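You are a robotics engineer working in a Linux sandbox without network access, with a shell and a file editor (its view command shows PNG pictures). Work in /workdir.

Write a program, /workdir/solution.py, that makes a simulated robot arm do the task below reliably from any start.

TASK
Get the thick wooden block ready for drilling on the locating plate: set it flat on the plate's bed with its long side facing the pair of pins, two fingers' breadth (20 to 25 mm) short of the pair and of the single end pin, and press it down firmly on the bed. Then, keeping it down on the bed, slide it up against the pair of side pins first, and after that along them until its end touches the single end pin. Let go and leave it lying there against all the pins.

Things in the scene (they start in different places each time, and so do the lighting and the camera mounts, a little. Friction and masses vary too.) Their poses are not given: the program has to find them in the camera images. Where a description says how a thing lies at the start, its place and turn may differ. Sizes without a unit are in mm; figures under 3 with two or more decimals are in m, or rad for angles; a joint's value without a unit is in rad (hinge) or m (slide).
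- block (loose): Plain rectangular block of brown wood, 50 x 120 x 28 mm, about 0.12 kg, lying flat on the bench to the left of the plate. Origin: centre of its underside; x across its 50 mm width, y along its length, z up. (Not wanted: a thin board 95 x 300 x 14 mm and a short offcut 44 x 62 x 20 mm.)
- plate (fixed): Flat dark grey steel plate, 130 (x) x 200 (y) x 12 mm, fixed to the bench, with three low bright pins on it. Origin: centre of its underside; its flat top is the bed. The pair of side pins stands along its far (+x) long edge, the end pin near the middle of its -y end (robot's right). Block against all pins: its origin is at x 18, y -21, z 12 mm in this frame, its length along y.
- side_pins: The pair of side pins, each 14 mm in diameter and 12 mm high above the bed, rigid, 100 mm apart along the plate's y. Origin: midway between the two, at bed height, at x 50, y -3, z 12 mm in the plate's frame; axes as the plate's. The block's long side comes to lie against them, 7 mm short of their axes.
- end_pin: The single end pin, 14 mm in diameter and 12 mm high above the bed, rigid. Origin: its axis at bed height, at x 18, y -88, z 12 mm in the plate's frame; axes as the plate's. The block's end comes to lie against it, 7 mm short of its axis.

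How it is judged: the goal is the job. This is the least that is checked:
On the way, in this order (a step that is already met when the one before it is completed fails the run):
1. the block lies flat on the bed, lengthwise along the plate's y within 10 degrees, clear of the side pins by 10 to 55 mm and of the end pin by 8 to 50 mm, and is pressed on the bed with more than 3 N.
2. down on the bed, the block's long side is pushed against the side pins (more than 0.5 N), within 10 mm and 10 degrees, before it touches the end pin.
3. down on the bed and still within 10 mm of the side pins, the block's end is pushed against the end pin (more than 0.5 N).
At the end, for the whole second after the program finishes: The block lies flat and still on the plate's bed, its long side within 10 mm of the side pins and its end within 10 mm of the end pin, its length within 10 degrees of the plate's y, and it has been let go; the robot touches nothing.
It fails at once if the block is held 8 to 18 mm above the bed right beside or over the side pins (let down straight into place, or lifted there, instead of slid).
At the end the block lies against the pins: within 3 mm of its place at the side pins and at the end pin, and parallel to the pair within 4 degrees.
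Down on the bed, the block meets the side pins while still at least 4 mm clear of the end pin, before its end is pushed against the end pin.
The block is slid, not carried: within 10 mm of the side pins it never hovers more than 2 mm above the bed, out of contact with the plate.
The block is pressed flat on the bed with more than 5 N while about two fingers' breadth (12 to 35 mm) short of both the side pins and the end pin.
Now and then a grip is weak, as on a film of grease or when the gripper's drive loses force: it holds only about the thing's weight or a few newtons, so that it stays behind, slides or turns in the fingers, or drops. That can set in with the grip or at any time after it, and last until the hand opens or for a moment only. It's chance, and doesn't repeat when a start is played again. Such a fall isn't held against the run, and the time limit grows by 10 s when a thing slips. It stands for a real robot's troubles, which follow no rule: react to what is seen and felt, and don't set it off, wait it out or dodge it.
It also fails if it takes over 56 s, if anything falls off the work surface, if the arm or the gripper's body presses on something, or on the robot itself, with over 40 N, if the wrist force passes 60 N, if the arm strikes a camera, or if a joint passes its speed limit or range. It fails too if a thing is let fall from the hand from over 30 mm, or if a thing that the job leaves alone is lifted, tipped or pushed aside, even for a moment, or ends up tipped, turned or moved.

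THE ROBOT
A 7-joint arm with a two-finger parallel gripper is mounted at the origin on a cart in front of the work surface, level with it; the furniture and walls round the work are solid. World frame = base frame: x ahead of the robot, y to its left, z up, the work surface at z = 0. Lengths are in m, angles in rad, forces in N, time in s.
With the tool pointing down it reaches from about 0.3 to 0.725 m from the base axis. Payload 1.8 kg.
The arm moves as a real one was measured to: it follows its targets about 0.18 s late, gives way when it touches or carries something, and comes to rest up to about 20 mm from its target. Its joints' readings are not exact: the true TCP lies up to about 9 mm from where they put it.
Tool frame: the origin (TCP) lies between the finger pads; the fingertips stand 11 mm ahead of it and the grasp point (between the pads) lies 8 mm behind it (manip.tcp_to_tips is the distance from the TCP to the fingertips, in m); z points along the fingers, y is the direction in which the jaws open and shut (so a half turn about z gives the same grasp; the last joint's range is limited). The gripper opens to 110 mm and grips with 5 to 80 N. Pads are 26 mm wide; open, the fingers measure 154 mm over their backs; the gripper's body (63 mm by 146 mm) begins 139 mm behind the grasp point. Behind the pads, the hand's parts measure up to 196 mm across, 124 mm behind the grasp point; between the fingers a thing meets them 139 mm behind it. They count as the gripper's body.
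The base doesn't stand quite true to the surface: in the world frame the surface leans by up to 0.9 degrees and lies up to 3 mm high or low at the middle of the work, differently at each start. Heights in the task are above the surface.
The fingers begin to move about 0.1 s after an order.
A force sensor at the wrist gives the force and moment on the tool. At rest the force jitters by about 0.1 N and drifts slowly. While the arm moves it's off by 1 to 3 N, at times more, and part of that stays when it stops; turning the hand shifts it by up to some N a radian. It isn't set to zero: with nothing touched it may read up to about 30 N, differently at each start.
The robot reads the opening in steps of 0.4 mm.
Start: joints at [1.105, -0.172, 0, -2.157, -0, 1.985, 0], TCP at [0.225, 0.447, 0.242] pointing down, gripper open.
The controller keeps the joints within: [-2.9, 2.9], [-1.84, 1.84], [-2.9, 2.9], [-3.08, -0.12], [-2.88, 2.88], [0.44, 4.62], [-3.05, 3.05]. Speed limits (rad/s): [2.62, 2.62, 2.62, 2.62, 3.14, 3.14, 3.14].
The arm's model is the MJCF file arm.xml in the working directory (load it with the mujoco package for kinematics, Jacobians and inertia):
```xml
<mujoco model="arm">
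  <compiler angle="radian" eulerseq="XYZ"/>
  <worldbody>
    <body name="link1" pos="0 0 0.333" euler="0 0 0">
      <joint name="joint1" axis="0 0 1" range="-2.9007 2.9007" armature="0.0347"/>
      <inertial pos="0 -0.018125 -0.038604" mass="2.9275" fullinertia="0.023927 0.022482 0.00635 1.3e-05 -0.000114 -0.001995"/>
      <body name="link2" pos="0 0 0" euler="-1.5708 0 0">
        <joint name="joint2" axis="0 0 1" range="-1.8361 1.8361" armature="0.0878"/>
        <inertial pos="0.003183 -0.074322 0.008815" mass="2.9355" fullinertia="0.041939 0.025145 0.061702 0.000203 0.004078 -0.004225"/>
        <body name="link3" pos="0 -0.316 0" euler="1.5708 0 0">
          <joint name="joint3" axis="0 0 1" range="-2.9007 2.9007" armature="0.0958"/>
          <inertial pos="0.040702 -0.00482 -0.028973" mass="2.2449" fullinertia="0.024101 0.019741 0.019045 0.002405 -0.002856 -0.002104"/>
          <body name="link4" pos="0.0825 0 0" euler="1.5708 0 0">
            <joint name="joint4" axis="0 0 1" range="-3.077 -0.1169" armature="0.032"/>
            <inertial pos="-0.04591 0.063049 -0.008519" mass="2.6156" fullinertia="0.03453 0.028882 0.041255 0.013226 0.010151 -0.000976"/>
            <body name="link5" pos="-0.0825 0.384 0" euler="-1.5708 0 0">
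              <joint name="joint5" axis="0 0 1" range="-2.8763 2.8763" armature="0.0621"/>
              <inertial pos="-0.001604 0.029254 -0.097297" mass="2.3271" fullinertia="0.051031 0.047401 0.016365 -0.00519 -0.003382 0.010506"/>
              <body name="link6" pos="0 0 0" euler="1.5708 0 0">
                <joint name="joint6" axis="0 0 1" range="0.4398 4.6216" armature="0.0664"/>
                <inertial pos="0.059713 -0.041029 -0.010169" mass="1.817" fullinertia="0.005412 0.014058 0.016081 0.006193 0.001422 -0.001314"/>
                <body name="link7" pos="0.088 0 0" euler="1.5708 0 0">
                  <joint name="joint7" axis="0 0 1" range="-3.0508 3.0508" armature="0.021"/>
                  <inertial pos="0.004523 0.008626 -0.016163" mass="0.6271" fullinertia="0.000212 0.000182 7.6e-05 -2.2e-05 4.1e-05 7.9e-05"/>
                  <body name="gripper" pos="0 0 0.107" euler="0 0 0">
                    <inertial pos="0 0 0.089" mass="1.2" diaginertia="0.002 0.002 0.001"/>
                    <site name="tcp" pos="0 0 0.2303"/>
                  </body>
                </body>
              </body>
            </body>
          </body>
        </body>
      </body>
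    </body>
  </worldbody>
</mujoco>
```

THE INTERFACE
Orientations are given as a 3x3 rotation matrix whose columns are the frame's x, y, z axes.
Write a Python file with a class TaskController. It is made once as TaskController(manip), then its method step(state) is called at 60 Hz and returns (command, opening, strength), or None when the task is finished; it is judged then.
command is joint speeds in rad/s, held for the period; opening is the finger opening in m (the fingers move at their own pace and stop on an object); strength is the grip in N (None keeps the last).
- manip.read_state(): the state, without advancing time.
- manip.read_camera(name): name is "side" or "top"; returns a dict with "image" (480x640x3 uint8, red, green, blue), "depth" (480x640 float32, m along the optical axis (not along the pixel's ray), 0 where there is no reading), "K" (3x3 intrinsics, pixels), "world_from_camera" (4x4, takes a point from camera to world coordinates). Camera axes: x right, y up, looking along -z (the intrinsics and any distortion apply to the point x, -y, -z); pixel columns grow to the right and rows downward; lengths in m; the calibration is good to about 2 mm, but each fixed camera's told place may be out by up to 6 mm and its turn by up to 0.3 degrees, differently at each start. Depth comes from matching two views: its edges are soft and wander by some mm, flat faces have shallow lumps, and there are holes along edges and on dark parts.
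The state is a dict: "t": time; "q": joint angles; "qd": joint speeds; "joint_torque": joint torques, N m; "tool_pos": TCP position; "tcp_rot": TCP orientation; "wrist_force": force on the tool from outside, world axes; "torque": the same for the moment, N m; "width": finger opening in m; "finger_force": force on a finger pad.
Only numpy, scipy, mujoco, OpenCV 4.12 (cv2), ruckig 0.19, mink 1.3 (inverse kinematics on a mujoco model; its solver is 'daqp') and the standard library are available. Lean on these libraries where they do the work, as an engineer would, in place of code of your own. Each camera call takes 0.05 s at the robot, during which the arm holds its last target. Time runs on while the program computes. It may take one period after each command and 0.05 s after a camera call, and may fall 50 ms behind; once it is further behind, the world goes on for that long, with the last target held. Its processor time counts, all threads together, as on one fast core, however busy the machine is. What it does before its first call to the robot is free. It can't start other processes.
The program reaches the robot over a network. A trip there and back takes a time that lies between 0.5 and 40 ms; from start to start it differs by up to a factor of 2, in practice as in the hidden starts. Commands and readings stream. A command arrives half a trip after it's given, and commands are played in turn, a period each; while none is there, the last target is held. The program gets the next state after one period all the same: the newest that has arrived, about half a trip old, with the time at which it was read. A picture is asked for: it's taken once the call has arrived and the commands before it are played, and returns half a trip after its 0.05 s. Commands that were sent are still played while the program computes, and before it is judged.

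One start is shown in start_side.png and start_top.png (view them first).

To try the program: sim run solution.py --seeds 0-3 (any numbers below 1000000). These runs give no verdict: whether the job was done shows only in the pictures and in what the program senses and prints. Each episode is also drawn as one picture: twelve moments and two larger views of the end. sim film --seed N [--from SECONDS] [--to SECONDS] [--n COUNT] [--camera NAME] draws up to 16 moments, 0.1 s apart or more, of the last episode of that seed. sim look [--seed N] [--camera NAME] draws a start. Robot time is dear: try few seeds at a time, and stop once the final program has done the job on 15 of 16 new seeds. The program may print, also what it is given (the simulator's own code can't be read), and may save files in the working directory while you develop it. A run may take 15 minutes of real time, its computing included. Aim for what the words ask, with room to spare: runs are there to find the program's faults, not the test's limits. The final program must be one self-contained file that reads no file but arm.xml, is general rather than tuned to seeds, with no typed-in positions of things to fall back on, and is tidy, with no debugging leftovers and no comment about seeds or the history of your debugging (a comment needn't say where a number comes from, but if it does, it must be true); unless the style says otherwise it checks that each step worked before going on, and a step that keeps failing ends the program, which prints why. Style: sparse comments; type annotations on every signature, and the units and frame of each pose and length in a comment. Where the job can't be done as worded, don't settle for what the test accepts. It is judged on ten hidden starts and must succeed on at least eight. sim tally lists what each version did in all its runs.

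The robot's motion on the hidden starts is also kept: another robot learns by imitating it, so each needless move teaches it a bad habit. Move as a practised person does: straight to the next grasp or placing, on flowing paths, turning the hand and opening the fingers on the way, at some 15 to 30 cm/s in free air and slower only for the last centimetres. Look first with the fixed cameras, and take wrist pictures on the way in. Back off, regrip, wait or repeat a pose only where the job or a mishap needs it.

View /workdir/start_side.png

View /workdir/start_top.png

```bash
cd /workdir; ls -la; sim --help; sim run --help; sim film --help; sim look --help; nproc; python -V
```

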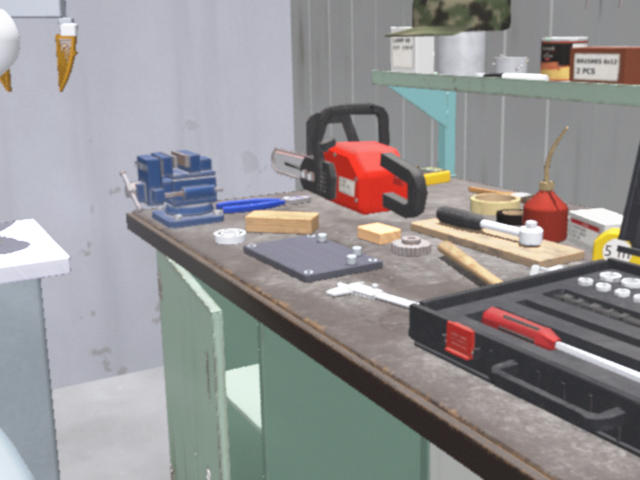

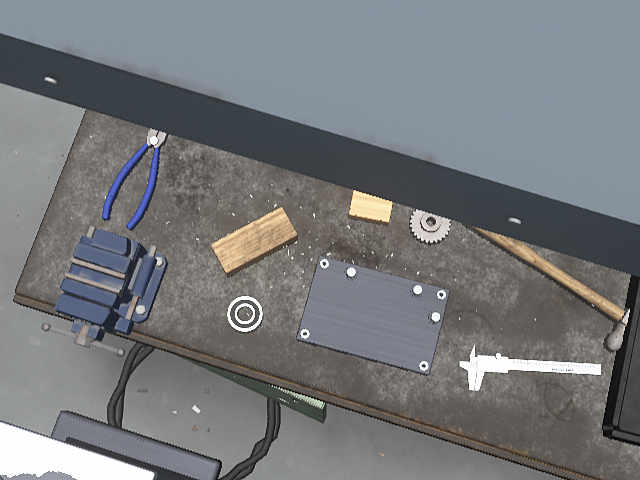

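```text
total 908
drwxr-xr-x  3 agent agent   4096 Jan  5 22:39 .
drwxr-xr-x 23 root  root    4096 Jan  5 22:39 ..
-rw-r--r--  1 agent agent   2521 Jan  1  1970 arm.xml
drwxr-xr-x  2 agent agent   4096 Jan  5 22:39 pics
-rw-r--r--  1 agent agent 425802 Jan  1  1970 start_side.png
-rw-r--r--  1 agent agent 486173 Jan  1  1970 start_top.png
usage: sim [-h] {run,look,film,tally} ...

positional arguments:
  {run,look,film,tally}

options:
  -h, --help            show this help message and exit
usage: sim run [-h] [--seeds SEEDS] [--film] program

positional arguments:
  program

options:
  -h, --help     show this help message and exit
  --seeds SEEDS
  --film
usage: sim film [-h] [--seed SEED] [--from START] [--to STOP] [--n N]
                [--camera CAMERA]

options:
  -h, --help       show this help message and exit
  --seed SEED
  --from START
  --to STOP
  --n N
  --camera CAMERA
usage: sim look [-h] [--seed SEED] [--camera CAMERA]

options:
  -h, --help       show this help message and exit
  --seed SEED
  --camera CAMERA
4
Python 3.13.15
```

```bash
cd /workdir; mkdir -p data; cat > grab.py <<'E'
import numpy as np, pickle, time
class TaskController:
    def __init__(s, manip):
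        s.m=manip
    def step(s, st):
        d={'st':st,'top':[s.m.read_camera('top') for _ in range(3)],'side':[s.m.read_camera('side') for _ in range(2)]}
        n='data/%d.pkl'%int(time.time()*1000)
        pickle.dump(d,open(n,'wb')); print(n, st, [a for a in dir(s.m) if a[0]!='_'], s.m.tcp_to_tips)
        for c in('top','side'): print(d[c][0].keys(), d[c][0]['K'], d[c][0]['world_from_camera'])
        return None
E
sim run grab.py --seeds 0-7 > grab.log; head -60 grab.log; ls data pics
```

```text
seed 0: ran (1.59 s)
  peaks (forces smoothed over 0.04 s; joint_speed as a share of its limit): {'wrist_N': 0.06, 'joint_speed': 0.0}
  printed:
    data/1799213682037.pkl {'t': 0.0, 'q': array([ 1.10498800e+00, -1.69824416e-01,  2.35002898e-05, -2.15851471e+00,
           -1.29633479e-07,  1.98538516e+00,  2.31726358e-05]), 'qd': array([-3.13943934e-03, -1.14099941e-03, -2.56233648e-03,  7.95392289e-05,
            1.36046496e-03,  4.63535677e-03,  3.37518565e-04]), 'joint_torque': array([ -0.16870355, -27.84360646,  -0.27315565,  25.45766548,
             0.71675333,   2.72105306,   0.04806159]), 'tool_pos': array([0.22421569, 0.44604431, 0.24036771]), 'tcp_rot': array([[ 4.49142675e-01,  8.93458821e-01, -1.48075982e-03],
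           [ 8.93453935e-01, -4.49145116e-01, -2.95486846e-03],
           [-3.30512933e-03,  4.16683389e-06, -9.99994538e-01]]), 'wrist_force': array([ 3.10168339,  5.93852195, -9.94556227]), 'torque': array([ 0.13756778, -0.18200728, -0.06836779]), 'finger_force': 0.0, 'width': 0.110366} ['PlanningError', 'read_camera', 'read_state', 'tcp_to_tips'] 0.011
    dict_keys(['image', 'depth', 'K', 'world_from_camera']) [[926.47677657   0.         325.46513594]
     [  0.         926.47677657 254.0157656 ]
     [  0.           0.           1.        ]] [[ 0.2094842   0.95302893 -0.21875151  0.24451683]
     [-0.97778484  0.20250079 -0.0541316  -0.3591595 ]
     [-0.00729163  0.22523162  0.97427796  1.32598419]
     [ 0.          0.          0.          1.        ]]
    dict_keys(['image', 'depth', 'K', 'world_from_camera']) [[824.52266523   0.         319.60811266]
     [  0.         824.52266523 217.49656881]
     [  0.           0.           1.        ]] [[ 0.87322343  0.12406958 -0.47126169 -0.1030413 ]
     [-0.48655252  0.1677142  -0.85740224 -1.44091701]
     [-0.02734026  0.97799728  0.20681834  0.31828323]
     [ 0.          0.          0.          1.        ]]
seed 1: ran (1.58 s)
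  peaks (forces smoothed over 0.04 s; joint_speed as a share of its limit): {'wrist_N': 0.04, 'joint_speed': 0.0}
  printed:
    data/1799213681991.pkl {'t': 0.0, 'q': array([ 1.10500279e+00, -1.69817373e-01,  2.81803012e-06, -2.15853065e+00,
            4.26148553e-06,  1.98542470e+00, -6.29369433e-06]), 'qd': array([-2.58552040e-03, -2.94315611e-05,  3.49771457e-03,  2.38491035e-03,
            2.00991159e-03,  2.30971594e-03,  1.39629322e-03]), 'joint_torque': array([ -0.35407143, -27.37889817,  -0.46975129,  25.62103028,
             0.76530544,   2.78701917,   0.04654954]), 'tool_pos': array([0.22421954, 0.44604913, 0.24036011]), 'tcp_rot': array([[ 4.49122946e-01,  8.93468740e-01, -1.48005194e-03],
           [ 8.93463914e-01, -4.49125384e-01, -2.93668769e-03],
           [-3.28856754e-03, -3.43917003e-06, -9.99994593e-01]]), 'wrist_force': array([ 0.87801382, -5.6777033 , -2.56503852]), 'torque': array([-0.05663382,  0.01353874, -0.07194179]), 'finger_force': 0.0, 'width': 0.110366} ['PlanningError', 'read_camera', 'read_state', 'tcp_to_tips'] 0.011
    dict_keys(['image', 'depth', 'K', 'world_from_camera']) [[926.47677657   0.         325.46513594]
     [  0.         926.47677657 254.0157656 ]
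     [  0.           0.           1.        ]] [[ 0.17101969  0.96816057 -0.18280423  0.26035318]
     [-0.9852271   0.16636086 -0.04064023 -0.35769322]
     [-0.0089348   0.18705396  0.98230901  1.32243139]
     [ 0.          0.          0.          1.        ]]
    dict_keys(['image', 'depth', 'K', 'world_from_camera']) [[824.52266523   0.         319.60811266]
     [  0.         824.52266523 217.49656881]
     [  0.           0.           1.        ]] [[ 0.87775354  0.13890767 -0.45853394 -0.08115987]
     [-0.47865277  0.2123276  -0.85194397 -1.43293946]
     [-0.02098214  0.96727537  0.25285984  0.3564379 ]
     [ 0.          0.          0.          1.        ]]
seed 2: ran (1.62 s)
  peaks (forces smoothed over 0.04 s; joint_speed as a share of its limit): {'wrist_N': 0.05, 'joint_speed': 0.0}
  printed:
    data/1799213682030.pkl {'t': 0.0, 'q': array([ 1.10502250e+00, -1.69810066e-01,  1.22610381e-05, -2.15851638e+00,
           -1.20386055e-05,  1.98543523e+00,  3.67667389e-06]), 'qd': array([ 0.00198367,  0.00115861,  0.0019562 , -0.00206366,  0.00161755,
            0.00062709,  0.00050565]), 'joint_torque': array([-1.22061004e-01, -2.79301455e+01, -2.80457105e-01,  2.54355806e+01,
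            7.35564354e-01,  2.71553310e+00, -1.91636693e-02]), 'tool_pos': array([0.22421467, 0.44606147, 0.2403641 ]), 'tcp_rot': array([[ 4.49100084e-01,  8.93480269e-01, -1.45735756e-03],
           [ 8.93475469e-01, -4.49102448e-01, -2.92852287e-03],
           [-3.27108025e-03,  1.30866358e-05, -9.99994650e-01]]), 'wrist_force': array([-0.2321097 , -2.15012639, -8.53936045]), 'torque': array([ 0.08770573,  0.11570564, -0.03332235]), 'finger_force': 0.0, 'width': 0.110366} ['PlanningError', 'read_camera', 'read_state', 'tcp_to_tips'] 0.011
    dict_keys(['image', 'depth', 'K', 'world_from_camera']) [[926.47677657   0.         325.46513594]
     [  0.         926.47677657 254.0157656 ]
     [  0.           0.           1.        ]] [[ 0.19261752  0.95715593 -0.21621982  0.22666572]
     [-0.98111582  0.18389789 -0.05994424 -0.38032107]
     [-0.01761361  0.22368299  0.97450279  1.3459464 ]
     [ 0.          0.          0.          1.        ]]
    dict_keys(['image', 'depth', 'K', 'world_from_camera']) [[824.52266523   0.         319.60811266]
     [  0.         824.52266523 217.49656881]
     [  0.           0.           1.        ]] [[ 0.88100628  0.11420371 -0.45911376 -0.08134772]
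data:
1799213681991.pkl
1799213682018.pkl
1799213682030.pkl
1799213682037.pkl
1799213688500.pkl
1799213688513.pkl
1799213688599.pkl
1799213688926.pkl

pics:
```

```bash
cd /workdir; python - <<'E'
import re,os,pickle,cv2,numpy as np
t=open('grab.log').read()
for s,n in re.findall(r'seed (\d+): ran.*?(data/\d+\.pkl)',t,re.S):
    if os.path.exists(n): os.rename(n,f'data/s{s}.pkl')
ims=[pickle.load(open(f'data/s{s}.pkl','rb'))['top'][0]['image'][...,::-1] for s in range(8)]
cv2.imwrite('m.png',np.vstack([np.hstack(ims[i:i+2]) for i in range(0,8,2)]))
E
tail -5 grab.log; ls . data
```

View /workdir/m.png

```text
     [  0.           0.           1.        ]] [[ 0.88384728  0.07015028 -0.46248559 -0.10351511]
     [-0.46727789  0.17800051 -0.86600646 -1.46102738]
     [ 0.02157208  0.98152675  0.19010494  0.30214029]
     [ 0.          0.          0.          1.        ]]
8 run
.:
arm.xml
data
grab.log
grab.py
m.png
pics
start_side.png
start_top.png

data:
s0.pkl
s1.pkl
s2.pkl
s3.pkl
s4.pkl
s5.pkl
s6.pkl
s7.pkl
```

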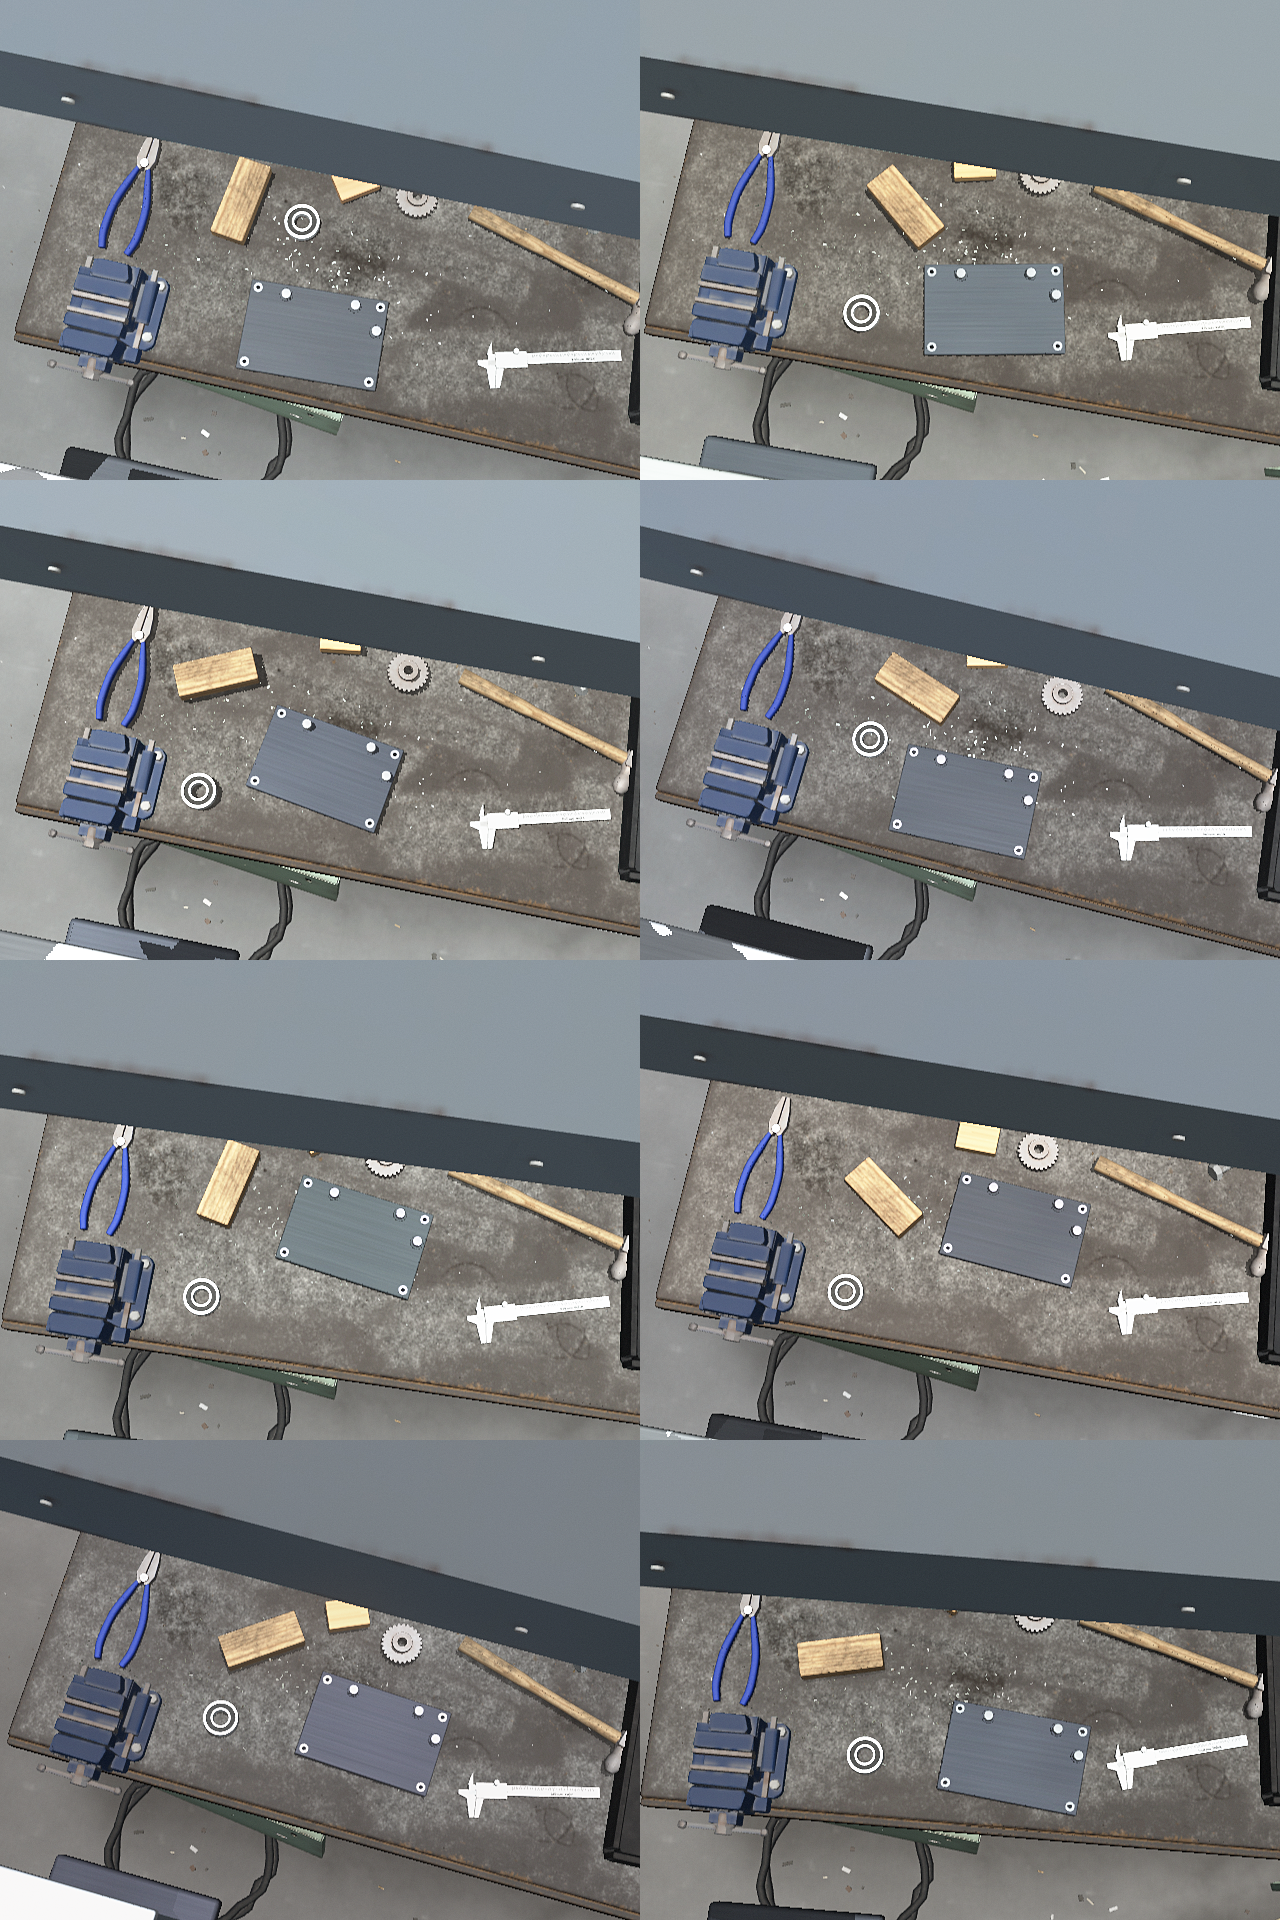

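```bash
cd /workdir; cat > u.py <<'E'
import pickle,cv2,numpy as np
def load(s): return pickle.load(open(f'data/s{s}.pkl','rb'))
def cloud(c):
    d=c['depth'];K=c['K'];T=c['world_from_camera']
    v,u=np.mgrid[:480,:640]
    P=np.stack([(u-K[0,2])/K[0,0]*d,-(v-K[1,2])/K[1,1]*d,-d],-1)@T[:3,:3].T+T[:3,3]
    P[d==0]=np.nan
    return P
E
python - <<'E'
from u import *
import matplotlib; matplotlib.use('Agg'); import matplotlib.pyplot as plt
f,a=plt.subplots(3,2,figsize=(18,19))
for i,s in enumerate((0,3)):
    d=load(s)
    P=cloud(d['top'][0]); a[0,i].imshow(P[120:420,130:450,2],vmin=-.01,vmax=.04,cmap='turbo')
    Q=cloud(d['side'][0]); a[1,i].imshow(Q[150:330,180:450,2],vmin=-.01,vmax=.04,cmap='turbo')
    print(np.nanstd((P-cloud(d['top'][1]))[200:350,200:400,2]))
A=np.vstack([P.reshape(-1,3),Q.reshape(-1,3)]);A=A[(abs(A[:,1])<1)&(A[:,0]<1.3)&(A[:,2]>-.05)]
A=A[np.argsort(A[:,2])]
a[2,0].scatter(A[:,0],A[:,1],c=A[:,2]**.5,s=.3,cmap='turbo');a[2,0].axis('equal');a[2,0].grid()
a[2,1].scatter(A[:,0],A[:,2],c=A[:,1],s=.3);a[2,1].axis('equal');a[2,1].grid()
plt.tight_layout();plt.savefig('m.png',dpi=90)
E
```

View /workdir/m.png

```text
Traceback (most recent call last):
  File "<stdin>", line 2, in <module>
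ModuleNotFoundError: No module named 'matplotlib'
```

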